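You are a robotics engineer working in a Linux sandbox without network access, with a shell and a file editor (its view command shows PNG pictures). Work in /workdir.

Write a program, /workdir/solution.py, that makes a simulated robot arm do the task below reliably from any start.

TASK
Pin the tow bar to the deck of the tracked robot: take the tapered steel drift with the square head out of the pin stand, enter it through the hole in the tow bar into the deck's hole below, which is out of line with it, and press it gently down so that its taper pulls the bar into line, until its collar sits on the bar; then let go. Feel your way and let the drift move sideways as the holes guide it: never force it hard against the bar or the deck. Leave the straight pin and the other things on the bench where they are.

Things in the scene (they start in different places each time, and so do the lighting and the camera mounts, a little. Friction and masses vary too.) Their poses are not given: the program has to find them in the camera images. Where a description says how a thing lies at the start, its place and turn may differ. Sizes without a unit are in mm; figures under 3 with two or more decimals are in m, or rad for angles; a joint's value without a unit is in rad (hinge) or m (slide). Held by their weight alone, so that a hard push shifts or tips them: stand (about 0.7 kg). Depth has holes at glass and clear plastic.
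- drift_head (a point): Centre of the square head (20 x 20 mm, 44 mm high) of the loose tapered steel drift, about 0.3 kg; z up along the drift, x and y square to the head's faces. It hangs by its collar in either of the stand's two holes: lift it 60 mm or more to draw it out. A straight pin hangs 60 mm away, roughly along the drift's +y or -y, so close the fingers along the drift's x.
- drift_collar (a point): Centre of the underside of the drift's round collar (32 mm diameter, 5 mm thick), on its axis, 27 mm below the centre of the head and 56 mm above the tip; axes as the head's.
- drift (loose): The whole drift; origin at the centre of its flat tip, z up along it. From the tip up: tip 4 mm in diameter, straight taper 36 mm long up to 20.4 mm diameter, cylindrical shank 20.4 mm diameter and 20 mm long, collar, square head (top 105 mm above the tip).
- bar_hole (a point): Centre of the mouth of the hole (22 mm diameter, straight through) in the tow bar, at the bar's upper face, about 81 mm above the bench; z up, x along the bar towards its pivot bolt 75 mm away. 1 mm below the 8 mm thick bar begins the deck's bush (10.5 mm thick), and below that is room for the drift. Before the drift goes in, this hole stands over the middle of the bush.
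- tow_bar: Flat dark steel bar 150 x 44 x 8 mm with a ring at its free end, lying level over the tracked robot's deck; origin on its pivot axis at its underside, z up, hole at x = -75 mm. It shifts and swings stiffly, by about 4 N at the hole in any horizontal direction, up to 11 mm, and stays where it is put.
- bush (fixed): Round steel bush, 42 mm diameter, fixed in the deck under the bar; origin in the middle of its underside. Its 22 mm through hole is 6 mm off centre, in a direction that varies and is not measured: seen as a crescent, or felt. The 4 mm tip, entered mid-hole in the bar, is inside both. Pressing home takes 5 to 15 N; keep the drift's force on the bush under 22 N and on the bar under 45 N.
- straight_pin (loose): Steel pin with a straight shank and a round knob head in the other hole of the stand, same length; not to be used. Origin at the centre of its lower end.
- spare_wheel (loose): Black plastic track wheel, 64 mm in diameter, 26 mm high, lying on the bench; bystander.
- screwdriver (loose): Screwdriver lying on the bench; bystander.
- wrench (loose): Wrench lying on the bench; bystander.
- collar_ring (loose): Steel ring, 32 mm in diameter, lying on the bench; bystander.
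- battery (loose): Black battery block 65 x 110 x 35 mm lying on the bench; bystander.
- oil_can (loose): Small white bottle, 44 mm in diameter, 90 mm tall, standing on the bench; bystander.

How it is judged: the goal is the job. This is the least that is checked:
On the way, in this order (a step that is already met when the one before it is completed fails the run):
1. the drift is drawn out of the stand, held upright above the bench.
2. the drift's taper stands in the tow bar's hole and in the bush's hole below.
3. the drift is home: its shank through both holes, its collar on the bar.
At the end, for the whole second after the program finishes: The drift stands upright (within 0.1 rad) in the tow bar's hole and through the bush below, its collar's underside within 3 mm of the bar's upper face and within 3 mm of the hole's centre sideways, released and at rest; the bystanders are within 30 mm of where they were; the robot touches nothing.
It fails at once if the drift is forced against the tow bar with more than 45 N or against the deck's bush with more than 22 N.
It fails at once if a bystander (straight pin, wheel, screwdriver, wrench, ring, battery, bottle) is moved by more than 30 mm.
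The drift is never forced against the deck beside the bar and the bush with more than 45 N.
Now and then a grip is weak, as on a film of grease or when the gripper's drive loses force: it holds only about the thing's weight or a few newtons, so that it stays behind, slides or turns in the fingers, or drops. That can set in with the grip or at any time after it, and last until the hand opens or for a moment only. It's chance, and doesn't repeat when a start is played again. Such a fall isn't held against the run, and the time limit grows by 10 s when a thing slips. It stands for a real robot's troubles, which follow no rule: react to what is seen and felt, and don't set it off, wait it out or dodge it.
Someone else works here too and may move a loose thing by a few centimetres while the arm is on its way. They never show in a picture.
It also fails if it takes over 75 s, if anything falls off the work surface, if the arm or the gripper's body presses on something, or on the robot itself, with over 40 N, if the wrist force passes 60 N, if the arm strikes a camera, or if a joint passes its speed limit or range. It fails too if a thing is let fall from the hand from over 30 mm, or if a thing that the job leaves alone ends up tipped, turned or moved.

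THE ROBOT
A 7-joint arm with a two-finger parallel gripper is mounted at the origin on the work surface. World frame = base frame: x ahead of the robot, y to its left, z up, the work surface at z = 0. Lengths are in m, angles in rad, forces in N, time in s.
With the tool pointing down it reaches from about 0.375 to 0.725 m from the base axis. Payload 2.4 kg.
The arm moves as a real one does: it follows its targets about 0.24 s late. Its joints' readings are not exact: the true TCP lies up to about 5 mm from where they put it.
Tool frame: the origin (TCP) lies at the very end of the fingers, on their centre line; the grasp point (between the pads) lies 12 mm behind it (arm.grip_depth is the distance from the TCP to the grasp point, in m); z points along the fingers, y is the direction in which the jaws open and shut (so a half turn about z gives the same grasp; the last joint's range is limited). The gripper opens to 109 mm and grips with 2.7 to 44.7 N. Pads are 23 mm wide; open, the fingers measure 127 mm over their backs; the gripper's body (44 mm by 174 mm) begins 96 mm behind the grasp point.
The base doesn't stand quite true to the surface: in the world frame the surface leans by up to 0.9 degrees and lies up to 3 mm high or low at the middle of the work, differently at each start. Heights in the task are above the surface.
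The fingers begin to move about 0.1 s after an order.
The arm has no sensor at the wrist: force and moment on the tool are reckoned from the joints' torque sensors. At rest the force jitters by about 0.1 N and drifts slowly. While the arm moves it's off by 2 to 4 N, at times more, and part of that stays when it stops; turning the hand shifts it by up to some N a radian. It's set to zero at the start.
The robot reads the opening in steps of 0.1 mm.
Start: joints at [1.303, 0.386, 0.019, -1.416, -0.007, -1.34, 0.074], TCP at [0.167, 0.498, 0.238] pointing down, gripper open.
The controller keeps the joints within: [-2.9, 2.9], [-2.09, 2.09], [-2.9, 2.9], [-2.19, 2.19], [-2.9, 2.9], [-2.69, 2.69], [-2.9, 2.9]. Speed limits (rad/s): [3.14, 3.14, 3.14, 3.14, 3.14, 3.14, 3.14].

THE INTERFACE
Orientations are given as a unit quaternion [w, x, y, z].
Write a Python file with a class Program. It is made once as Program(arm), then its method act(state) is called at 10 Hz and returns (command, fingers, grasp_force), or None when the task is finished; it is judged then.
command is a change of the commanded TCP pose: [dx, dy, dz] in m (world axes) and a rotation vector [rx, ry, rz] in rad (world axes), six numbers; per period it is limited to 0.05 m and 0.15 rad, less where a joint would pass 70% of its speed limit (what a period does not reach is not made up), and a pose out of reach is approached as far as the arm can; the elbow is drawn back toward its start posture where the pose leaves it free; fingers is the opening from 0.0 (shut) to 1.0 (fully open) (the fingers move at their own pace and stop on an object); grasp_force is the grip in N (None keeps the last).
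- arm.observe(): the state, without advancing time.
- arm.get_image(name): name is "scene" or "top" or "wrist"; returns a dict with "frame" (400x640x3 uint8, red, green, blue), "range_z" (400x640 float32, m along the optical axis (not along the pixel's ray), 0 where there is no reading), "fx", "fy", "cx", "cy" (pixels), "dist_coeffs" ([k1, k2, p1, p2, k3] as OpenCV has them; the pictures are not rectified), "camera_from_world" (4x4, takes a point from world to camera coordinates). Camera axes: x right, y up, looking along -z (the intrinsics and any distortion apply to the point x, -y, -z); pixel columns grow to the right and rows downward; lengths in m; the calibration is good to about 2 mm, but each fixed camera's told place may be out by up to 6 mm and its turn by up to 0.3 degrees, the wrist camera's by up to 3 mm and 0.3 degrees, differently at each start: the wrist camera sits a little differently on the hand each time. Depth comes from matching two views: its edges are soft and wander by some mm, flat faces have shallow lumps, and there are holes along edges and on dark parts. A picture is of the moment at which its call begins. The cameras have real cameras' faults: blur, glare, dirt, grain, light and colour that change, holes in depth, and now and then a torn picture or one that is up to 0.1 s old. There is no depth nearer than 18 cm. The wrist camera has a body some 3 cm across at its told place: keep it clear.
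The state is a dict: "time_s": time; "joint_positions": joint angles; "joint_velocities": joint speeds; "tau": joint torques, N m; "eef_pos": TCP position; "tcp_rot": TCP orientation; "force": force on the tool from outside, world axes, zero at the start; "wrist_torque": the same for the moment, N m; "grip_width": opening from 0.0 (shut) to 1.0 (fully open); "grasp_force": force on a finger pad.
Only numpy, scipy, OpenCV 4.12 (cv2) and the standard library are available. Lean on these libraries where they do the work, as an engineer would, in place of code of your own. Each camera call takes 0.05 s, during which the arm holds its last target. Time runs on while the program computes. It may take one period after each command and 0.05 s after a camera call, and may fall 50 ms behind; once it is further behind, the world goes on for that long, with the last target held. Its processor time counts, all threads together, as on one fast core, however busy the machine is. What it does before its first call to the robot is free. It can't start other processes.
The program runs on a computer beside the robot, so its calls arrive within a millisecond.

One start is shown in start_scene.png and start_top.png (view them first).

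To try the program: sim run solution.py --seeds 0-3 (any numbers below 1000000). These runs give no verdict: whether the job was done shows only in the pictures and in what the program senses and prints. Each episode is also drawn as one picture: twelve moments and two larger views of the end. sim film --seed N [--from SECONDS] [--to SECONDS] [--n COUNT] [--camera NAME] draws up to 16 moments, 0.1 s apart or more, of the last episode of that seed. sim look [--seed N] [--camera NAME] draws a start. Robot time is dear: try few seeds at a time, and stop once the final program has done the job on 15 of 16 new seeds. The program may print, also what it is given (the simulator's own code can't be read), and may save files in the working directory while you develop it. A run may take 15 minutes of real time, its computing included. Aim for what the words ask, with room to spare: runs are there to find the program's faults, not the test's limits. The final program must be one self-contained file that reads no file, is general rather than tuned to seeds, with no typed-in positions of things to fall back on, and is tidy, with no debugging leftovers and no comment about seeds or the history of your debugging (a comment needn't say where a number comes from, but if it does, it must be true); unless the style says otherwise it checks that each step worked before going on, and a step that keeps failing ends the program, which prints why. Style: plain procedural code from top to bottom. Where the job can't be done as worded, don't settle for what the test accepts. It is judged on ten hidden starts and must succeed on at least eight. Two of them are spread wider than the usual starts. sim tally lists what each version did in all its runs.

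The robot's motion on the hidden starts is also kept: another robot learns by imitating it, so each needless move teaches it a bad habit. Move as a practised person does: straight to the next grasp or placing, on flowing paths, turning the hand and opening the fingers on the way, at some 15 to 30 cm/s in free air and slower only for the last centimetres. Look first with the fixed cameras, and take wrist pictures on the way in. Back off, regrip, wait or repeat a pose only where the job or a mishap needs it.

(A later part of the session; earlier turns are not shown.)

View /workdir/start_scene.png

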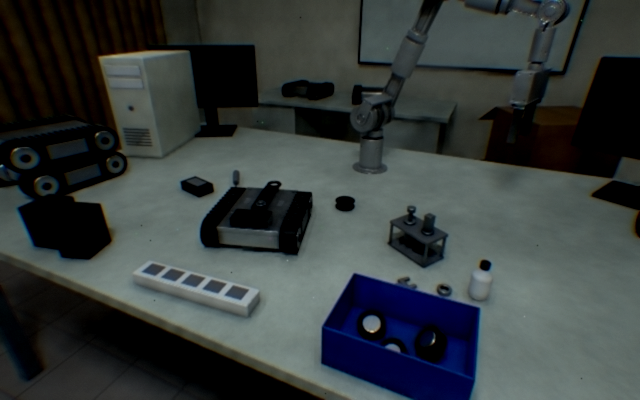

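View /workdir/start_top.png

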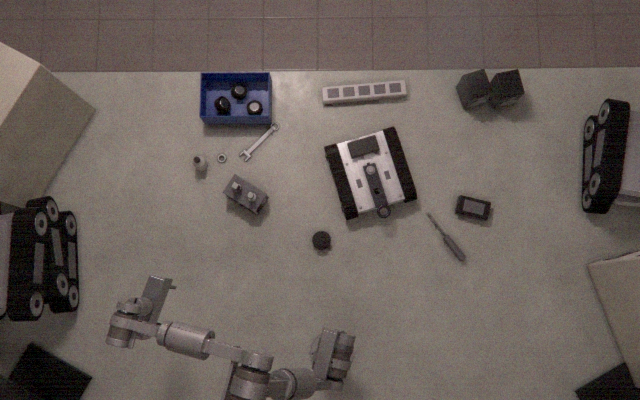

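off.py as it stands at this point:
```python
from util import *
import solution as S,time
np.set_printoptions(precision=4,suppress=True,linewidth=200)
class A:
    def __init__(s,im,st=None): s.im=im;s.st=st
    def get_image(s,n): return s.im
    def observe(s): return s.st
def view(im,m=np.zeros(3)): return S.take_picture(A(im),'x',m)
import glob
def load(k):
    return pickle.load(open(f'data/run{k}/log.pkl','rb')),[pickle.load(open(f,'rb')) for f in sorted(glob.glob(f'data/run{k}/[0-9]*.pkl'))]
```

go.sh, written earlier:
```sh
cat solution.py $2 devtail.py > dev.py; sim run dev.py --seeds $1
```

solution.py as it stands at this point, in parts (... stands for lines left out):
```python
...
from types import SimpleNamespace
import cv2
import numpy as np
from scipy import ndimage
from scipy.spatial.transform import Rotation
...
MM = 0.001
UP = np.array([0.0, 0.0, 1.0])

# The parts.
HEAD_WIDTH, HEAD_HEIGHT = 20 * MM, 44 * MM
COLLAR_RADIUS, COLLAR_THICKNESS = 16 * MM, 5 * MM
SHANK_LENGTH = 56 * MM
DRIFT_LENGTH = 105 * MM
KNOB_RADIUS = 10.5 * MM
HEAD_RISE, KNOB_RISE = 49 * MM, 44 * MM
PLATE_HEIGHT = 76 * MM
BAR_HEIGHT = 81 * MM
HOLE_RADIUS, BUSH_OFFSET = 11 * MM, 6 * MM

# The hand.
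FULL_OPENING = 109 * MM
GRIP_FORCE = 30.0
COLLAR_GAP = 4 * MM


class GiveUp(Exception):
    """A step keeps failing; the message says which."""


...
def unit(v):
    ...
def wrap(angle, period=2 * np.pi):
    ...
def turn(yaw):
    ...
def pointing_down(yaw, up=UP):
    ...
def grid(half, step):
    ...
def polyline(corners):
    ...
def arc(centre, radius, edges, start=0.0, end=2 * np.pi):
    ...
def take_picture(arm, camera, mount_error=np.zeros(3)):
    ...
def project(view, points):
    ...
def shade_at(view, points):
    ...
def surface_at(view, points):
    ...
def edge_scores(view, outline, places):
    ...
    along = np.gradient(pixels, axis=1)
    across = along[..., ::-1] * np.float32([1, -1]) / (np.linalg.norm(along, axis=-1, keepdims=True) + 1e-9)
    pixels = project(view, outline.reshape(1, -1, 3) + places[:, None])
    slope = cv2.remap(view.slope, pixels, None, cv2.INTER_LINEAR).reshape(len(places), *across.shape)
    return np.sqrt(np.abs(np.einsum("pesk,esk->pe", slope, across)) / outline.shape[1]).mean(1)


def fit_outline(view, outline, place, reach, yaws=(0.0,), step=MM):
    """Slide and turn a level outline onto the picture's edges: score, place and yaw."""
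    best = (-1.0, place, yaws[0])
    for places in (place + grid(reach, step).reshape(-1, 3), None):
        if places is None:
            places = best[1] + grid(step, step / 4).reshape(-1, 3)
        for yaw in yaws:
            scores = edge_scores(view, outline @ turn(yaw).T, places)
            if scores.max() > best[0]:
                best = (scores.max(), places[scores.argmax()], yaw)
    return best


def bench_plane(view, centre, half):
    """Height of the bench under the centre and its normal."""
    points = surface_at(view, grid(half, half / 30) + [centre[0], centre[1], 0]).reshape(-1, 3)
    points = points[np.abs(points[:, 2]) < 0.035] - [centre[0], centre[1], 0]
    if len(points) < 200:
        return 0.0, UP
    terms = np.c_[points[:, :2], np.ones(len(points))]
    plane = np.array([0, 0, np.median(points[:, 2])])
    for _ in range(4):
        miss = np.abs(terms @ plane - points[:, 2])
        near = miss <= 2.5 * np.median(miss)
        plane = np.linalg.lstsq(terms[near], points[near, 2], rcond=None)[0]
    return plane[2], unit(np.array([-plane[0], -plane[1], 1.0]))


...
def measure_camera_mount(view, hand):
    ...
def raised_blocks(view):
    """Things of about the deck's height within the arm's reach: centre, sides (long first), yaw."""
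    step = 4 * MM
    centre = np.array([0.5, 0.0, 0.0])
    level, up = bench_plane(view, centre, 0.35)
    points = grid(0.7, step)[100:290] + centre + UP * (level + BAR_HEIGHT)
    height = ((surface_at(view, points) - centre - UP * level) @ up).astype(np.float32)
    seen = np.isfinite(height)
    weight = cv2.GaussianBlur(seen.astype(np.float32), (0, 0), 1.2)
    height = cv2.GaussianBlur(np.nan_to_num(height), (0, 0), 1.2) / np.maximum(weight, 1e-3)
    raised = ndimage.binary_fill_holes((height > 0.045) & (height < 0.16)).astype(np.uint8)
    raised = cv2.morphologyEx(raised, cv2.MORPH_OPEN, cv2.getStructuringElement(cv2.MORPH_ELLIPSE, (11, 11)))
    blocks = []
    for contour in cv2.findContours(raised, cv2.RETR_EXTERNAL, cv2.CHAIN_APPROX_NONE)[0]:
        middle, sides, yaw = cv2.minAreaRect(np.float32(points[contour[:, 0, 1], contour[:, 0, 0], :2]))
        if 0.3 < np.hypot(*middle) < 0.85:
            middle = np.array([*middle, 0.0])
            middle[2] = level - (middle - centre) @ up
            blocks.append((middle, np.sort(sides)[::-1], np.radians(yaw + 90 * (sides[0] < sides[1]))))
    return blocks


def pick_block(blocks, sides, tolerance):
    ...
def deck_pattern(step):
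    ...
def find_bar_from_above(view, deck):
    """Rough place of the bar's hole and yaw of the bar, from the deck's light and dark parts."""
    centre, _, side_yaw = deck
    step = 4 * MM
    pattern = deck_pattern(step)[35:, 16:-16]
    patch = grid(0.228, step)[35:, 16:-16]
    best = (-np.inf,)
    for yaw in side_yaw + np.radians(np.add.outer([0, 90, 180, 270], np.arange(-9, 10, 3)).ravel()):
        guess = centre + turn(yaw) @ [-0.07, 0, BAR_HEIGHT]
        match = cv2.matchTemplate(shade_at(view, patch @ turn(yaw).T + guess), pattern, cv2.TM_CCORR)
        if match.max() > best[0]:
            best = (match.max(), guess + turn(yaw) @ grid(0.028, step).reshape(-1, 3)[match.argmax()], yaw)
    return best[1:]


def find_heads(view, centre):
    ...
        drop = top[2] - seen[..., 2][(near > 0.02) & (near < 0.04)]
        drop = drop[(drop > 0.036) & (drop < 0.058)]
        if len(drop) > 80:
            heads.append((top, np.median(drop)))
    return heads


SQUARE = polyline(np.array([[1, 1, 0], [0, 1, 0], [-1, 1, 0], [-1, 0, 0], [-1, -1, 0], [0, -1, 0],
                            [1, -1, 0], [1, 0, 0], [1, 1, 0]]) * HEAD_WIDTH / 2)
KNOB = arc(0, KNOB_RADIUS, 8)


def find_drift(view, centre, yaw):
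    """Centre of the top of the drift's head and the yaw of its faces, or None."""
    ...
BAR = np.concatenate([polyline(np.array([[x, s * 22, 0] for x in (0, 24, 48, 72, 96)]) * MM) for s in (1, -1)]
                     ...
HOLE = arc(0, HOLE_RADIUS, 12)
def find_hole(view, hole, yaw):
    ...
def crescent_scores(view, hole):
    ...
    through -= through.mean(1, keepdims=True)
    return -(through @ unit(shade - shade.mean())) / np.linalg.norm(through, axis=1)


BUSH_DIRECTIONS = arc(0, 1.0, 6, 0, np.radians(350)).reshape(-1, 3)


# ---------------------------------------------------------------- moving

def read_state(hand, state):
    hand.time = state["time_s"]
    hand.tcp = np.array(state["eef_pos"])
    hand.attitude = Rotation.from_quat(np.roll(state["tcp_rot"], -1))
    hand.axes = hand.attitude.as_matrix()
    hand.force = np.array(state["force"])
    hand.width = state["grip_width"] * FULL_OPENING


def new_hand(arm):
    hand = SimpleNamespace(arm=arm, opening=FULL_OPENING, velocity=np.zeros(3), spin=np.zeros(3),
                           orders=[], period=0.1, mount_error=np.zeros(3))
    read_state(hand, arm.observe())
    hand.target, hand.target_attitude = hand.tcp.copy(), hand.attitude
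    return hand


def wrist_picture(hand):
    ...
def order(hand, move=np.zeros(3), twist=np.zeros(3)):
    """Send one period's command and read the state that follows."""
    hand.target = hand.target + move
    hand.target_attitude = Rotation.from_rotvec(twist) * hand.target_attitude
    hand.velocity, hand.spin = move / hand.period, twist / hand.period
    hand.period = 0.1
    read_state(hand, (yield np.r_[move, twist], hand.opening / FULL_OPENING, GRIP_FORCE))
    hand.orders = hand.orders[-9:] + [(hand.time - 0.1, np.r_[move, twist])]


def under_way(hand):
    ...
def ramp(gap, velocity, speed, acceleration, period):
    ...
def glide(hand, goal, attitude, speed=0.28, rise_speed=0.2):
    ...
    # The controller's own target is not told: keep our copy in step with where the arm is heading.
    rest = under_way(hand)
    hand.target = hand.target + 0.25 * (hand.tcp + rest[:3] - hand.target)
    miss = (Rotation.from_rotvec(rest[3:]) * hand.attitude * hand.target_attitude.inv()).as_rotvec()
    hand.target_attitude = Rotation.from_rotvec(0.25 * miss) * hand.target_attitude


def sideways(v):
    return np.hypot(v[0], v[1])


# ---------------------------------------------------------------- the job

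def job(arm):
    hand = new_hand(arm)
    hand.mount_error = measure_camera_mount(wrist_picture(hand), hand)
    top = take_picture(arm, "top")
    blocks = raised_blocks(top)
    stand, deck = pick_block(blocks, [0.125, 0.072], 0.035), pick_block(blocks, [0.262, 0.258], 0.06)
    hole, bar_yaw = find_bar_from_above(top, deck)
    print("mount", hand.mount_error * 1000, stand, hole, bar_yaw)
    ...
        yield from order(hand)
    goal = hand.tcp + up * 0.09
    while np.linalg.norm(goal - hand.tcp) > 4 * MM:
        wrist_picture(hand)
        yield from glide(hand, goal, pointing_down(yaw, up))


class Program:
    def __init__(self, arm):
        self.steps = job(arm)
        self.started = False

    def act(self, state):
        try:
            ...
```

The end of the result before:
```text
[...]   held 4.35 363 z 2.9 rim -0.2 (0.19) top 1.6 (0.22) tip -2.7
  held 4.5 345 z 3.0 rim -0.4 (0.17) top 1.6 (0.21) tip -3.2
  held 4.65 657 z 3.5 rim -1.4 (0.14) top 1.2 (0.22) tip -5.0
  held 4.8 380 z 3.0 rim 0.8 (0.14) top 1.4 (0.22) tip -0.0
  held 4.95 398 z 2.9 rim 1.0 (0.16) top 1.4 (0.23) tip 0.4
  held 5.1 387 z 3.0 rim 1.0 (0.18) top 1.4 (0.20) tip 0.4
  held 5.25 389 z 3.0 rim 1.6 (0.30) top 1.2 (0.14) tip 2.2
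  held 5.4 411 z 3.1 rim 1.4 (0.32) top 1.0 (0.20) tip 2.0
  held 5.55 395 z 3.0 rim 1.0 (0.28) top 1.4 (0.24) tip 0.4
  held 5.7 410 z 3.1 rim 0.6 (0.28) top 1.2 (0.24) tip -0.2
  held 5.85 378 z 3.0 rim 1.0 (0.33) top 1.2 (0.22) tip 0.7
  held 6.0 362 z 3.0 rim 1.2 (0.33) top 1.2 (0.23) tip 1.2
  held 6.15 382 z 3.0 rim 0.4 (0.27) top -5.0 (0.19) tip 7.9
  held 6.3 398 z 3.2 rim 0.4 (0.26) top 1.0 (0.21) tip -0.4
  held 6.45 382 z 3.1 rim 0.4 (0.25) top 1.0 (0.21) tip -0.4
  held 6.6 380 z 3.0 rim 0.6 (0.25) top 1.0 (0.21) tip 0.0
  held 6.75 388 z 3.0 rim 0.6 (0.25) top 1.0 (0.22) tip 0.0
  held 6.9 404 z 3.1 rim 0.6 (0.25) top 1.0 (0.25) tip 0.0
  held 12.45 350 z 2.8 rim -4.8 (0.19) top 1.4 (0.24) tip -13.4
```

```bash
cd /workdir; python3 - <<'E'
s=open('solution.py').read()
head=s[:s.index("SQUARE = polyline")]
mov=s[s.index("# ---------------------------------------------------------------- moving"):s.index("def sideways(v)")]
prog=s[s.index("class Program:"):]
head=head.replace("KNOB_RADIUS = 10.5 * MM\n","").replace("COLLAR_GAP = 4 * MM","COLLAR_GAP = 5 * MM")
head=head.replace("def wrap(","def sideways(v):\n    return np.hypot(v[0], v[1])\n\n\ndef bearing(v):\n    return np.arctan2(v[1], v[0])\n\n\ndef wrap(")
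head=head.replace("step = 4 * MM\n    pattern = deck_pattern(step)[35:, 16:-16]\n    patch = grid(0.228, step)[35:, 16:-16]","step = 5 * MM\n    pattern = deck_pattern(step)[28:, 13:-13]\n    patch = grid(0.225, step)[28:, 13:-13]").replace("np.arange(-9, 10, 3)","[-8, -4, 0, 4, 8]").replace("grid(0.028, step)","grid(0.025, step)")
a=head.index("def fit_outline");b=head.index("def bench_plane")
head=head[:a]+'''def fit_outline(view, outline, place, reach, step, yaws=(0.0,)):
    """Slide and turn an outline onto the picture's edges, coarsely and then finely: place and yaw."""
    best, yaw = -1.0, yaws[0]
    for offsets in (grid(reach, step), grid(step, step / 4)):
        places = place + offsets.reshape(-1, 3)
        for trial in yaws:
            scores = edge_scores(view, outline @ turn(trial).T, places)
            if scores.max() > best:
                best, place, yaw = scores.max(), places[scores.argmax()], trial
    return place, yaw


'''+head[b:]
mid='''def find_drift_in_stand(view, centre, yaw):
    """Centre of the top of the drift's head and the yaw of its faces, or None."""
    square = polyline(np.array([[1, 1, 0], [0, 1, 0], [-1, 1, 0], [-1, 0, 0], [-1, -1, 0], [0, -1, 0],
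                                [1, -1, 0], [1, 0, 0], [1, 1, 0]]) * HEAD_WIDTH / 2)
    for top, rise in find_heads(view, centre):
        if abs(rise - HEAD_RISE) < (HEAD_RISE - KNOB_RISE) / 2:
            facing = bearing(view.origin - top) - yaw
            collar = arc(-UP * HEAD_HEIGHT, COLLAR_RADIUS, 6, facing - 1.4, facing + 1.4)
            return fit_outline(view, np.concatenate([square, collar]), top, 4.5 * MM, 1.5 * MM,
                               yaw + np.radians(np.arange(-18, 19, 3)))
    return None


def find_drift_in_hole(view, hole, yaw):
    """Centre of the top of the head of a drift that stands in the bar's hole, or None."""
    seen = surface_at(view, grid(0.06, MM) + hole + UP * 0.06).reshape(-1, 3)
    height = seen[:, 2] - hole[2]
    seen = seen[(height > 0.04) & (height < 0.11) & (np.linalg.norm(seen[:, :2] - hole[:2], axis=1) < 0.045)]
    if len(seen) < 200:
        return None
    top = seen[seen[:, 2] > np.percentile(seen[:, 2], 90) - 5 * MM]
    return np.array([*top[:, :2].mean(0), np.median(top[:, 2])]), yaw


def find_hole(view, hole, yaw):
    """Centre of the mouth of the bar's hole and the bar's yaw, or None."""
    face = surface_at(view, (grid(0.016, MM) + [0.037, 0, 0]) @ turn(yaw).T + hole)[..., 2]
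    face = face[np.abs(face - hole[2]) < 0.025]
    if len(face) < 100:
        return None
    bar = np.concatenate([polyline(np.array([[x, y, 0] for x in range(0, 97, 24)]) * MM) for y in (22, -22)]
                         + [polyline(np.array([[97, y, 0] for y in (-22, 0, 22)]) * MM),
                            arc(np.array([75, 0, 2]) * MM, 16.5 * MM, 6), arc(0, HOLE_RADIUS, 6)])
    hole = np.array([*hole[:2], np.percentile(face, 60)])
    hole, yaw = fit_outline(view, bar, hole, 20 * MM, 2 * MM, yaw + np.radians([-6, -3, 0, 3, 6]))
    return fit_outline(view, arc(0, HOLE_RADIUS, 12), hole, MM, MM / 2)[0], yaw


def find_bush(view, hole):
    """Which way the bush's hole is off centre, from the dark opening beside the crescent, and the match."""
    angles = np.radians(np.arange(0, 360, 10))
    ways = np.c_[np.cos(angles), np.sin(angles), 0 * angles]
    spots = grid(HOLE_RADIUS, 0.75 * MM)
    inside = np.linalg.norm(spots, axis=-1) < HOLE_RADIUS - MM
    shade, spots = shade_at(view, spots + hole)[inside], spots[inside]
    rays = spots + hole - view.origin
    rays /= -rays[:, 2:]
    clear = HOLE_RADIUS - np.linalg.norm((spots + rays * 8 * MM)[:, :2], axis=-1)
    for depth in (BUSH_TOP, BUSH_BOTTOM):
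        off = (spots + rays * depth)[None, :, :2] - BUSH_OFFSET * ways[:, None, :2]
        clear = np.minimum(clear, HOLE_RADIUS - np.linalg.norm(off, axis=-1))
    opening = np.clip(clear / MM, -1, 1)
    opening -= opening.mean(1, keepdims=True)
    match = -(opening @ unit(shade - shade.mean())) / np.linalg.norm(opening, axis=1)
    return ways[match.argmax()], match.max()


def find_tip_in_hand(view, hand):
    """Where the held drift's tip is in the tool frame, from its collar's depth and its head's edges, or None."""
    view = SimpleNamespace(**{**vars(view), "axes": hand.camera_axes, "origin": hand.camera_origin})
    seen = surface_at(view, grid(0.012, MM / 2) * [1, 0.4, 0] + [0.021, 0, 0]).reshape(-1, 3)
    rim = seen[(seen[:, 0] > 12 * MM) & (seen[:, 0] < 15.5 * MM) & (seen[:, 2] < 0.048), 2]
    if len(rim) < 40:
        return None
    collar = np.percentile(rim, 40)
    edges = np.concatenate([polyline(np.array([[x, y, 0] for y in (-9, 0, 9)]) * MM) for x in (10, -10)])
    places = np.outer(np.arange(-4, 4.1, 0.2), [MM, 0, 0]) + UP * (collar - HEAD_HEIGHT)
    return places[edge_scores(view, edges, places).argmax()] + UP * DRIFT_LENGTH


'''
head=head.replace("HOLE_RADIUS, BUSH_OFFSET = 11 * MM, 6 * MM\n","HOLE_RADIUS, BUSH_OFFSET = 11 * MM, 6 * MM\nBUSH_TOP, BUSH_BOTTOM = 9 * MM, 19.5 * MM\n")
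mov=mov.replace("    hand.width =","    hand.squeeze = state[\"grasp_force\"]\n    hand.width =").replace("hand.opening / FULL_OPENING, GRIP_FORCE","hand.opening / FULL_OPENING, hand.grip_force").replace("opening=FULL_OPENING, velocity=np.zeros(3), spin=np.zeros(3),\n                           orders=[], period=0.1, mount_error=np.zeros(3))","opening=FULL_OPENING, grip_force=GRIP_FORCE, velocity=np.zeros(3),\n                           spin=np.zeros(3), orders=[], period=0.1, mount_error=np.zeros(3), up=UP)")
job='''def travel(hand, goal, attitude, within=3 * MM, **speeds):
    deadline = hand.time + 6
    while np.linalg.norm(goal - hand.tcp) > within or (attitude * hand.attitude.inv()).magnitude() > 10 * within:
        if hand.time > deadline:
            raise GiveUp("the arm does not reach its goal")
        yield from glide(hand, goal, attitude, **speeds)


def halt(hand, back=0.0):
    """Take back what is commanded but not yet carried out, and back off upward."""
    yield from order(hand, hand.tcp + hand.up * back - hand.target)
    hand.velocity = np.zeros(3)


def holding(hand):
    return abs(hand.width - HEAD_WIDTH) < 4 * MM


# ---------------------------------------------------------------- the steps

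def survey(hand):
    """Calibrate the wrist camera on the fingers; find the stand and the bar with the top camera."""
    view = take_picture(hand.arm, "wrist")
    hand.mount_error = measure_camera_mount(view, hand)
    hand.camera_axes = hand.axes.T @ view.axes
    hand.camera_origin = (view.origin + view.axes @ hand.mount_error - hand.tcp) @ hand.axes
    for _ in range(6):
        view = take_picture(hand.arm, "top")
        blocks = raised_blocks(view)
        stand, deck = pick_block(blocks, [0.125, 0.072], 0.035), pick_block(blocks, [0.262, 0.258], 0.06)
        if stand and deck:
            hole, yaw = find_bar_from_above(view, deck)
            return (SimpleNamespace(top=stand[0] + UP * (PLATE_HEIGHT + HEAD_RISE), yaw=stand[2]),
                    SimpleNamespace(hole=hole, yaw=yaw, bush_way=np.zeros(3)))
    raise GiveUp("the top camera does not show the stand and the tracked robot")


def grasp_head(hand, find, top, yaw, force):
    """Fly in, tracking the upright drift's head with find(view), and grip it. Returns its top, or None."""
    yaw = bearing(hand.axes[:, 0]) + wrap(yaw - bearing(hand.axes[:, 0]), np.pi)
    hand.opening, hand.grip_force = FULL_OPENING, force
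    sightings, waiting_since, rest_force, deadline = [], None, hand.force[2], hand.time + 9
    while hand.time < deadline:
        above = (hand.tcp - top) @ hand.up
        off = sideways(top + hand.up * above - hand.tcp)
        if off < 0.15 and hand.opening == FULL_OPENING:
            view = wrist_picture(hand)
            found = find(view)
            if found:
                # A sighting far from the earlier ones means that the thing has been moved.
                sightings = [s for s in sightings[-4:] if sideways(s[:3] - found[0]) < 8 * MM]
                sightings.append(np.r_[found[0], yaw + wrap(found[1] - yaw, np.pi)])
                top, yaw = np.median(sightings, 0)[:3], np.median(sightings, 0)[3]
                hand.up = bench_plane(view, top, 0.2)[1]
            rest_force = hand.force[2]
        if not sightings:
            # The fingers may be hiding it: from a little further back the camera sees past them.
            waiting_since = waiting_since or (hand.time if off < 0.01 else None)
            if waiting_since and hand.time > waiting_since + 2.5:
                return None
            back = 0.06 if waiting_since and hand.time > waiting_since + 0.3 else 0.0
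            goal = top + UP * 0.09 - turn(yaw)[:, 0] * back
        else:
            height = min(4 * max(sideways(top + hand.up * above - hand.target) - 5 * MM, 0), 0.13)
            height += COLLAR_GAP - HEAD_HEIGHT
            goal = top + hand.up * (height if len(sightings) > 2 else max(height, 0.035))
            if len(sightings) > 2 and above < 0.035 and off < 8 * MM:
                hand.opening = 0.046
            if above < 0.01 and hand.force[2] - rest_force > 12:
                yield from halt(hand, 5 * MM)
                return None
            if above < COLLAR_GAP - HEAD_HEIGHT + 5 * MM and off < 2.5 * MM:
                break
        yield from glide(hand, goal, pointing_down(yaw, hand.up), rise_speed=0.13)
    else:
        return None
    yield from close_fingers(hand, goal, pointing_down(yaw, hand.up))
    hand.tip = (top - hand.up * DRIFT_LENGTH - hand.tcp) @ hand.axes * [1, 0, 1]
    hand.upright = Rotation.identity()
    return top if holding(hand) else None


def close_fingers(hand, goal, attitude):
    hand.opening = 0.0
    for _ in range(10):
        width = hand.width
        yield from glide(hand, goal, attitude)
        if hand.squeeze > 0 and width - hand.width < 3 * MM:
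            break


def tip_of(hand):
    return hand.tcp + hand.axes @ hand.tip


def glide_tip(hand, goal, yaw, **speeds):
    """One period of bringing the held drift's tip to the goal, the drift upright."""
    attitude = pointing_down(yaw, hand.up) * hand.upright
    yield from glide(hand, goal - attitude.apply(hand.tip), attitude, **speeds)


def watch_grip(hand, view, tips):
    """Follow the drift if it slides in the fingers."""
    tip = find_tip_in_hand(view, hand)
    if tip is not None:
        tips.append(tip)
        hand.tip = np.array([np.median(tips[-7:], 0)[0], 0.0, tip[2]])


def draw_out(hand, top):
    """Lift the drift straight up until its tip is clear of the stand. False if the grip lets go."""
    yaw, tips, deadline = bearing(hand.axes[:, 0]), [], hand.time + 4
    while holding(hand) and hand.time < deadline:
        watch_grip(hand, wrist_picture(hand), tips)
        if (hand.target + hand.axes @ hand.tip)[2] > top[2] - 0.02:
            return True
        yield from glide_tip(hand, top + hand.up * 0.02, yaw)
    return False


def carry_to_hole(hand, bar):
    """Bring the tip to just above the hole, measuring hole and crescent on the way. False if the drift is lost."""
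    yaw = bearing(hand.axes[:, 0]) + wrap(bearing(bar.hole) - bearing(hand.tcp))
    tips, holes, ways, arrived, deadline = [], [], [], None, hand.time + 9
    while holding(hand):
        if hand.time > deadline:
            raise GiveUp("the bar's hole cannot be made out in the wrist camera")
        view = wrist_picture(hand)
        watch_grip(hand, view, tips)
        height = (tip_of(hand) - bar.hole) @ hand.up
        off = sideways(bar.hole + hand.up * height - tip_of(hand))
        found = off < 0.07 and find_hole(view, bar.hole, bar.yaw)
        if found:
            way, match = find_bush(view, found[0])
            ray = (found[0] - hand.tcp) @ hand.axes - hand.camera_origin
            collar = hand.tip[2] - SHANK_LENGTH - COLLAR_THICKNESS
            in_the_clear = (hand.camera_origin + ray * (collar - hand.camera_origin[2]) / ray[2])[0] > 22 * MM
            print(round(hand.time,2), 'hole', found[0], round(np.degrees(bearing(way))), round(match,2), in_the_clear, hand.tip)
            if in_the_clear and match > 0.55:
                holes.append(found[0])
                ways.append(way)
                bar.hole, bar.yaw, bar.bush_way = np.median(holes[-5:], 0), found[1], np.median(ways[-5:], 0)
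                hand.up = bench_plane(view, bar.hole, 0.25)[1]
            elif not holes and match > 0.4:
                bar.hole = found[0]
        aim = bar.hole + bar.bush_way * ENTRY_OFFSET
        if sum(sideways(hole - bar.hole) < 2 * MM for hole in holes) < 3:
            arrived = arrived or (hand.time if off < 0.01 else None)
            back = 0.02 if arrived and hand.time > arrived + 0.8 else 0.0
            yield from glide_tip(hand, aim + hand.up * CARRY_HEIGHT - turn(yaw)[:, 0] * back, yaw)
        elif height < 0.03 and off < 6 * MM:
            return True
        else:
            yield from glide_tip(hand, aim + hand.up * min(0.008 + 3 * max(off - 0.01, 0), CARRY_HEIGHT), yaw,
                                 rise_speed=0.1)
    return False


def tip_depth(hand, bar):
    return (bar.hole - tip_of(hand)) @ hand.up


def enter_holes(hand, bar):
    """Feel the tip through the bar's hole into the bush's. Returns the force reading in free air, or None."""
    yaw = bearing((hand.attitude * hand.upright.inv()).apply([1, 0, 0]))
    first = bar.bush_way * ENTRY_OFFSET
    around = [first + turn(bearing(bar.bush_way) + angle)[:, 0] * 4.5 * MM for angle in np.radians([0, 180, 90, -90])]
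    for offset in [first] + around:
        forces, deadline = [hand.force], hand.time + 6
        while holding(hand) and hand.time < deadline:
            depth, aim = tip_depth(hand, bar), bar.hole + offset
            if depth < -3 * MM:
                forces.append(hand.force)
            rest = np.median(forces[-5:], 0)
            if hand.force[2] - rest[2] > TOUCH_FORCE:
                break
            if depth > BUSH_TOP + 4 * MM:
                return rest
            lined_up = sideways(aim - hand.up * depth - tip_of(hand)) < 1.5 * MM or depth > 0
            commanded = (bar.hole - hand.target - hand.axes @ hand.tip) @ hand.up
            speed = np.interp(commanded, [-0.02, -0.004, 0.004], [0.07, 0.02, FEEL_SPEED])
            goal = aim - hand.up * (commanded + 0.01 if lined_up else min(commanded + 0.01, -4 * MM))
            yield from glide_tip(hand, goal, yaw, rise_speed=speed)
        if not holding(hand):
            return None
        print(f"The tip touched at a depth of {tip_depth(hand, bar) / MM:.0f} mm; trying beside it.")
        yield from halt(hand, 6 * MM)
        for _ in range(2):
            yield from order(hand)
        yield from travel(hand, hand.tcp + hand.up * (tip_depth(hand, bar) + 7 * MM), hand.target_attitude)
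    raise GiveUp("the tip does not find its way into the bush's hole")


def press_home(hand, bar, rest):
    """Press down gently, giving way sideways, until the collar seats. False if it jams or the drift is lost."""
    headway, deadline = tip_depth(hand, bar), hand.time + 3
    while holding(hand) and hand.time < deadline:
        force, depth = hand.force - rest, tip_depth(hand, bar)
        if depth > SHANK_LENGTH - 2 * MM and force[2] > SEAT_FORCE:
            # The drift may have slid up in the fingers instead of going in.
            if hand.upright.magnitude() == 0:
                watch_grip(hand, wrist_picture(hand), [hand.tip])
            if tip_depth(hand, bar) > SHANK_LENGTH - 3 * MM:
                return True
        if (hand.tcp - bar.hole) @ hand.up < COLLAR_THICKNESS - 3 * MM:
            return True
        if depth > headway + MM:
            headway, deadline = depth, hand.time + 3
        side = force * (1 - UP)
        side = unit(side) * np.clip(sideways(side) - 1.5, 0, 8) * 0.1 * MM
        speed = 0.022 if depth < SHANK_LENGTH - 6 * MM else FEEL_SPEED
        step = 0.1 * speed * np.clip((PRESS_FORCE - force[2]) / 10, -1, 1)
        print(round(hand.time, 2), "d %.1f" % (depth * 1000), force.round(1), ((tip_of(hand) - bar.hole)[:2] * 1000).round(1))
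        yield from order(hand, side - hand.up * step)
    return False


def let_go(hand):
    """Take the load off, so that the arm does not spring when the fingers open, and open them."""
    yield from halt(hand, 0.5 * MM)
    yield from order(hand)
    hand.opening = 0.046
    for _ in range(3):
        yield from order(hand)


def withdraw_and_check(hand, bar):
    """Rise off the drift and tell from its head's height whether it is home."""
    attitude = pointing_down(bearing(hand.axes[:, 0]), hand.up)
    start, deadline = hand.tcp, hand.time + 4
    goal = start + hand.up * (0.1 - (start - bar.hole) @ hand.up)
    while hand.time < deadline:
        height = (hand.tcp - bar.hole) @ hand.up
        if height > 0.02:
            hand.opening = FULL_OPENING
        if height > 0.085:
            found = find_drift_in_hole(wrist_picture(hand), bar.hole, 0.0)
            print('check', found and found[0] - bar.hole)
            if found and abs(found[0][2] - bar.hole[2] - HEAD_RISE) < 2.5 * MM:
                return True
            deadline = min(deadline, hand.time + 0.5)
        yield from glide(hand, goal, attitude)
    return False


def job(arm):
    hand = new_hand(arm)
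    stand, bar = survey(hand)
    place = "stand"
    for _ in range(6):
        entered = None
        if place == "stand":
            top = yield from grasp_head(hand, lambda view: find_drift_in_stand(view, stand.top, stand.yaw),
                                        stand.top, stand.yaw, GRIP_FORCE)
            print(hand.time, 'grasp', top, hand.width)
            if top is not None:
                stand.top = top
                if (yield from draw_out(hand, top)) and (yield from carry_to_hole(hand, bar)):
                    entered = yield from enter_holes(hand, bar)
        else:
            yaw = bearing(hand.axes[:, 0])
            top = yield from grasp_head(hand, lambda view: find_drift_in_hole(view, bar.hole, yaw),
                                        bar.hole + UP * 0.07, yaw, LIGHT_GRIP_FORCE)
            print(hand.time, 'grasp', top, hand.width)
            if top is not None:
                entered = hand.force
        if entered is not None:
            yield from press_home(hand, bar, entered)
        if sideways(hand.tcp - bar.hole) < 0.03:
            yield from let_go(hand)
            if (yield from withdraw_and_check(hand, bar)):
                print("The drift is home.")
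                return
            print("The drift is not home yet.")
            place = "hole"
        elif sideways(hand.tcp - stand.top) < 0.1:
            print("The drift is not in the hand; trying again.", hand.time, hand.tcp)
            hand.opening = FULL_OPENING
            yield from travel(hand, np.array([*hand.tcp[:2], stand.top[2] + 0.05]), hand.target_attitude, 0.02)
        else:
            print(hand.time, hand.tcp)
            raise GiveUp("the drift fell on the way")
    raise GiveUp("the drift is not home after six tries")


'''
head=head.replace("GRIP_FORCE = 30.0\n","GRIP_FORCE, LIGHT_GRIP_FORCE = 30.0, 8.0\n").replace("COLLAR_GAP = 5 * MM\n","COLLAR_GAP = 5 * MM\nCARRY_HEIGHT = 64 * MM\nENTRY_OFFSET = 2.5 * MM\nFEEL_SPEED = 0.011\nTOUCH_FORCE, SEAT_FORCE, PRESS_FORCE = 5.0, 8.0, 15.0\n")
s=head+mid+mov+job+prog
s=s.replace("0.026 *","0.026 *")
open('solution.py','w').write(s)
E
bash go.sh 1,5,6,7 > out.txt; grep -v " d [1-4]" out.txt
```

```text
seed 1: ran (13.95 s, 0.05 s of it while the program computed)
  peaks (forces smoothed over 0.04 s; joint_speed as a share of its limit): {'wrist_N': 12.66, 'joint_speed': 0.35}
  printed:
    3.95 grasp [0.5486 0.2863 0.1188] 0.019862222222222222
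    5.95 hole [ 0.607  -0.0324  0.0758] -60 0.81 False [0.0014 0.     0.0648]
    6.1 hole [ 0.6065 -0.0323  0.0759] -50 0.84 False [0.0014 0.     0.0649]
    6.25 hole [ 0.6064 -0.032   0.076 ] -50 0.92 True [0.0014 0.     0.0648]
    6.4 hole [ 0.6066 -0.0322  0.076 ] -50 0.93 True [0.0014 0.     0.065 ]
    6.55 hole [ 0.6066 -0.032   0.076 ] -50 0.94 True [0.0014 0.     0.0649]
    6.7 hole [ 0.6066 -0.0322  0.0761] -50 0.95 True [0.0014 0.     0.0649]
    6.85 hole [ 0.6065 -0.032   0.076 ] -50 0.92 True [0.0014 0.     0.0649]
    7.0 hole [ 0.6066 -0.0318  0.0761] -50 0.96 True [0.0014 0.     0.0649]
    7.15 hole [ 0.607  -0.032   0.0761] -50 0.97 True [0.0014 0.     0.0649]
    10.7 d 51.5 [ 6.7 -1.1  2.5] [ 4.3 -4.2]
    10.8 d 53.9 [ 6.6 -1.9  3.1] [ 4.3 -4.2]
    10.9 d 55.9 [ 6.7 -1.4  4.1] [ 4.2 -4.2]
    11.0 d 56.7 [ 5.1 -1.1  7.9] [ 4.2 -4.1]
    check [-0.0354  0.021   0.09  ]
    check [ 0.0061 -0.0025  0.048 ]
    The drift is home.
    saved run 48d5 t 12.6
seed 5: ran (13.85 s)
  peaks (forces smoothed over 0.04 s; joint_speed as a share of its limit): {'wrist_N': 9.56, 'joint_speed': 0.19}
  printed:
    3.55 grasp [0.5361 0.2195 0.1234] 0.019983333333333336
    6.0 hole [ 0.5822 -0.2034  0.0767] -20 0.83 False [0.002  0.     0.0654]
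    6.15 hole [ 0.581  -0.2019  0.0769] -20 0.87 True [0.0022 0.     0.0656]
    6.3 hole [ 0.5803 -0.203   0.077 ] 0 0.86 True [0.0022 0.     0.0654]
    6.45 hole [ 0.5825 -0.2032  0.077 ] 0 0.76 True [0.0022 0.     0.0655]
    6.6 hole [ 0.5822 -0.2032  0.0771] -10 0.8 True [0.0022 0.     0.0655]
    6.75 hole [ 0.5818 -0.2051  0.077 ] 50 0.87 True [0.0022 0.     0.0656]
    6.9 hole [ 0.5812 -0.2022  0.0769] -20 0.89 True [0.002  0.     0.0655]
    7.05 hole [ 0.582  -0.2027  0.0768] -20 0.82 False [0.002  0.     0.0655]
    10.5 d 50.0 [6.2 1.2 3.4] [4.5 0.7]
    10.6 d 52.2 [ 6.  -0.1  3.3] [4.6 0.8]
    10.7 d 54.4 [ 6.  -0.6  4.2] [4.6 0.8]
    10.8 d 56.3 [ 5.3 -0.6  5.4] [4.6 0.8]
    10.9 d 57.8 [ 4.9 -0.8  7.2] [4.6 0.8]
    check [-0.0187  0.0345  0.0918]
    check [ 0.0042 -0.      0.0471]
    The drift is home.
    saved run bac3 t 12.5
seed 6: ran (13.9 s)
  peaks (forces smoothed over 0.04 s; joint_speed as a share of its limit): {'wrist_N': 12.05, 'joint_speed': 0.44}
  printed:
    3.3 grasp [0.4256 0.3703 0.1244] 0.019862222222222222
    6.05 hole [ 0.4808 -0.1562  0.0801] 40 0.57 False [0.0016 0.     0.0652]
    6.2 hole [ 0.4797 -0.1571  0.0805] 90 0.72 False [0.0016 0.     0.0652]
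    6.35 hole [ 0.4804 -0.1585  0.0806] 150 0.59 True [0.0016 0.     0.0653]
    6.5 hole [ 0.4797 -0.1572  0.0807] 160 0.73 True [0.0016 0.     0.0653]
    6.65 hole [ 0.4798 -0.1573  0.0807] 150 0.71 True [0.0016 0.     0.0654]
    6.8 hole [ 0.4803 -0.1575  0.0807] 160 0.65 True [0.0016 0.     0.0653]
    6.95 hole [ 0.4801 -0.1574  0.0807] 170 0.64 True [0.0016 0.     0.0653]
    7.1 hole [ 0.4801 -0.1583  0.0808] 150 0.57 True [0.0016 0.     0.0654]
    7.25 hole [ 0.4809 -0.1574  0.0807] 150 0.83 True [0.0016 0.     0.0653]
    10.7 d 50.9 [2.2 3.4 3.3] [-0.8  5. ]
    10.8 d 53.1 [2.1 3.7 2.5] [-0.9  5. ]
    10.9 d 55.0 [2.1 3.1 1.9] [-0.9  5. ]
    11.0 d 56.4 [1.7 3.6 3.4] [-0.9  5. ]
    11.1 d 57.0 [0.3 4.6 7.4] [-0.9  4.9]
    check [-0.002   0.0057  0.0481]
    The drift is home.
    saved run 5e46 t 12.55
seed 7: ran (13.4 s)
  peaks (forces smoothed over 0.04 s; joint_speed as a share of its limit): {'wrist_N': 11.35, 'joint_speed': 0.32}
  printed:
    3.3 grasp [0.4184 0.3034 0.126 ] 0.019862222222222222
    5.45 hole [ 0.4744 -0.0667  0.0806] 100 0.9 False [0.0034 0.     0.062 ]
    5.6 hole [ 0.4728 -0.0662  0.0806] 90 0.94 False [0.0036 0.     0.062 ]
    5.75 hole [ 0.4714 -0.0646  0.0806] 90 0.92 True [0.0036 0.     0.0622]
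    5.9 hole [ 0.4719 -0.0645  0.0807] 90 0.91 True [0.0036 0.     0.0626]
    6.05 hole [ 0.4725 -0.0652  0.0806] 100 0.95 True [0.0036 0.     0.0621]
    6.2 hole [ 0.4724 -0.0652  0.0807] 100 0.95 True [0.0036 0.     0.0607]
    6.35 hole [ 0.4746 -0.0656  0.0807] 110 0.92 True [0.0036 0.     0.0622]
    6.5 hole [ 0.4743 -0.0664  0.0806] 100 0.9 True [0.0036 0.     0.0624]
    6.65 hole [ 0.4741 -0.0663  0.0806] 100 0.87 True [0.0036 0.     0.0621]
    10.3 d 50.1 [-2.3  5.1  2.8] [-1.6  5. ]
    10.4 d 52.1 [-2.6  4.8  2.5] [-1.6  5. ]
    10.5 d 53.9 [-2.7  6.2  3.9] [-1.7  5. ]
    10.6 d 54.7 [-3.8  6.1  7.9] [-1.8  4.9]
    check [-0.0023  0.0049  0.0477]
    The drift is home.
    saved run 68cd t 12.05
seed 1 drawn, picture: /workdir/pics/film_21_1.png
seed 5 drawn, picture: /workdir/pics/film_21_5.png
seed 6 drawn, picture: /workdir/pics/film_21_6.png
seed 7 drawn, picture: /workdir/pics/film_21_7.png
4 run
```

```bash
cd /workdir; cat > v.py <<'E'
from off import *
from solution import *
log,ims=load('68cd')
for st,c in log[14:42]+log[-18:]: print(round(st['time_s'],2),st['eef_pos'],st['force'].round(1),round(st['grip_width']*109,1),round(st['grasp_force'],1), None if c is None else (c[0][:3]*1000).round(1))
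rows=[]
for k,H,t0 in (('bac3',[.582,-.2028,.077],5.9),('5e46',[.48,-.1574,.0807],6.1),('68cd',[.4725,-.0652,.0806],5.6)):
    log,ims=load(k);h=new_hand(A(None,ims[0][1]));m=measure_camera_mount(view(ims[0][2]),h);r=[]
    top=view(ims[1][2]);_,yaw=find_bar_from_above(top,pick_block(raised_blocks(top),[.262,.258],.06))
    for n,st,im in [x for x in ims if x[1]['time_s']>t0][:7]:
        v=view(im,m);p,y=find_hole(v,np.array(H),yaw);w,mm=find_bush(v,p)
        b=cv2.resize(bright(im['frame']),None,fx=4,fy=4,interpolation=cv2.INTER_CUBIC)
        for c,rad in ((p,(0,0,255)),(p+w*.006-UP*.009,(0,255,0))):
            for q in project(v,arc(c,.011,4).reshape(-1,3))*4+1.5: cv2.circle(b,tuple(int(x) for x in q),1,rad,-1)
        u=(project(v,p)*4).astype(int);r.append(b[u[1]-130:u[1]+270,u[0]-130:u[0]+130])
    rows.append(np.hstack(r))
cv2.imwrite('pics/v.png',np.vstack(rows))
E
python3 v.py
```

View /workdir/pics/v.png

```text
1.65 [0.3968 0.2917 0.2142] [-1.9 -0.1  0.9] 109.0 0.0 [  1.6  12.4 -19.5]
1.8 [0.4125 0.282  0.2054] [-1.2  0.2  0.5] 109.0 0.0 [ -5.4  10.7 -19.5]
1.95 [0.4228 0.286  0.19  ] [-0.1  0.7  0.3] 109.0 0.0 [ -0.6   0.8 -19.5]
2.1 [0.424  0.2949 0.1712] [-2.4  1.   0.5] 109.0 0.0 [ -0.8   0.3 -19.5]
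2.25 [0.4206 0.3025 0.1517] [-2.2  1.5  0.3] 109.0 0.0 [ -0.2  -0.3 -19.5]
2.4 [0.4195 0.3044 0.1322] [-0.4  0.9  1.5] 109.0 0.0 [-0.1 -0.3 -9.2]
2.5 [0.4188 0.3055 0.1187] [-0.1  1.5  2. ] 99.9 0.0 [ 0.  -0.4 -3.8]
2.6 [0.4183 0.3055 0.1058] [-1.4  0.8  0.3] 85.9 0.0 [ 0.1 -0.3 -0.1]
2.7 [0.4181 0.3046 0.0963] [0.6 1.1 1.8] 71.2 0.0 [ 0.1 -0.1 -0.1]
2.8 [0.4185 0.3033 0.091 ] [0.  2.  1.8] 56.6 0.0 [-0.1  0.2 -0.1]
2.9 [0.4189 0.3023 0.0884] [0.5 1.8 1.9] 47.5 0.0 [-0.1  0.3  0. ]
3.0 [0.4192 0.3017 0.0872] [0.5 1.3 1.4] 37.1 0.0 [-0.2  0.4  0.1]
3.1 [0.4193 0.3015 0.0866] [0.1 1.5 0.9] 22.9 0.0 [-0.2  0.4  0.1]
3.2 [0.4191 0.3015 0.0866] [0.2 1.6 2.8] 19.9 30.0 [-0.1  0.3  0.1]
3.3 [0.4191 0.3015 0.0865] [0.5 1.5 4.1] 19.9 30.0 [ 0.2  2.2 17. ]
3.45 [0.4191 0.3015 0.0865] [0.5 1.1 6.3] 19.9 30.0 [-0.1  0.2 30. ]
3.6 [0.4178 0.301  0.092 ] [-1.7  1.4 -4.8] 19.9 30.0 [ 0.2  0.5 30. ]
3.75 [0.4185 0.3022 0.1138] [-1.2 -0.6 -6.3] 19.9 30.0 [-0.   0.2 27.5]
3.9 [0.4185 0.3037 0.1409] [-0.9  1.5 -3.6] 19.9 30.0 [  2.4 -16.5  13.2]
4.1 [0.4177 0.3063 0.1748] [-0.7  2.6 -2.9] 19.9 30.0 [  5.  -33.2   1. ]
4.25 [0.4192 0.2976 0.1916] [-1.1  0.9 -3.6] 19.9 30.0 [  6.2 -41.5   0.6]
4.4 [0.4254 0.2748 0.2018] [-0.   2.1 -3.3] 19.9 30.0 [  6.  -41.6  -1.3]
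4.55 [0.4301 0.2388 0.2048] [ 0.   0.8 -2. ] 19.9 30.0 [  6.1 -41.6   0.5]
4.7 [0.436 0.199 0.205] [-0.9  0.6 -2. ] 19.9 30.0 [  6.  -41.6  -1.2]
4.85 [0.4423 0.1584 0.2051] [ 0.6  0.9 -3.7] 19.9 30.0 [  5.9 -41.6  -0.1]
5.0 [0.4481 0.1167 0.2046] [ 0.2  0.1 -1.9] 19.9 30.0 [  5.9 -41.6   0.3]
5.15 [0.4537 0.0757 0.2047] [ 0.1 -0.8 -2.8] 19.9 30.0 [  5.  -36.5  -0.2]
5.3 [0.4585 0.0335 0.2047] [-0.9 -0.6 -3.9] 19.9 30.0 [  3.1 -25.6  -1.7]
10.3 [ 0.4702 -0.0639  0.0927] [-2.2  3.3  0.3] 19.9 30.0 [-0.2  0.4 -1.1]
10.4 [ 0.4701 -0.0639  0.0907] [-2.5  3.   0. ] 19.9 30.0 [-0.2  0.4 -1.1]
10.5 [ 0.4701 -0.0638  0.0889] [-2.6  4.4  1.4] 19.9 30.0 [-0.2  0.5 -1.1]
10.6 [ 0.4699 -0.0639  0.0881] [-3.7  4.3  5.4] 19.9 30.0 [-0.3  0.5 -0.8]
10.7 [ 0.4698 -0.064   0.0874] [-4.   3.7  8.6] 19.9 30.0 [ 0.5 -1.4  3.9]
10.85 [ 0.4697 -0.064   0.0865] [-4.4  3.5 10. ] 19.9 30.0 [0. 0. 0.]
10.95 [ 0.4697 -0.064   0.0865] [-3.9  3.9  9.7] 19.9 30.0 [0. 0. 0.]
11.05 [ 0.4696 -0.0641  0.0864] [-2.1  4.3  8.8] 19.9 30.0 [0. 0. 0.]
11.15 [ 0.4706 -0.0668  0.0863] [ 0.4 -0.9  0.1] 28.9 0.0 [0. 0. 0.]
11.25 [ 0.47   -0.067   0.0865] [ 0.5 -1.2  0.4] 42.0 0.0 [ 0.6 -4.2  7.5]
11.35 [ 0.4693 -0.0656  0.0866] [ 1.8 -2.  -0.1] 45.5 0.0 [ 0.1  0.4 15. ]
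11.45 [ 0.4693 -0.0661  0.0895] [ 2.  -2.6 -1.1] 45.9 0.0 [ 0.1  0.1 20. ]
11.55 [ 0.4699 -0.0669  0.0975] [ 1.2 -3.1 -1.4] 46.0 0.0 [ 0.  -0.1 20. ]
11.65 [ 0.4707 -0.0674  0.1107] [ 1.2 -1.2  0.1] 46.0 0.0 [-0.1 -0.1 15.1]
11.75 [ 0.4715 -0.0677  0.1273] [ 0.5 -1.3  0.3] 46.0 0.0 [-0.3 -0.1 10.1]
11.85 [ 0.472  -0.0679  0.1441] [-0.4 -0.6 -1.1] 55.1 0.0 [-0.3 -0.   5.3]
11.95 [ 0.4718 -0.068   0.1585] [-0.1 -2.1 -1.2] 69.2 0.0 [-0.2 -0.   0.4]
12.05 [ 0.4713 -0.068   0.1692] [ 0.5 -1.8 -0.1] 83.8 0.0 None
```

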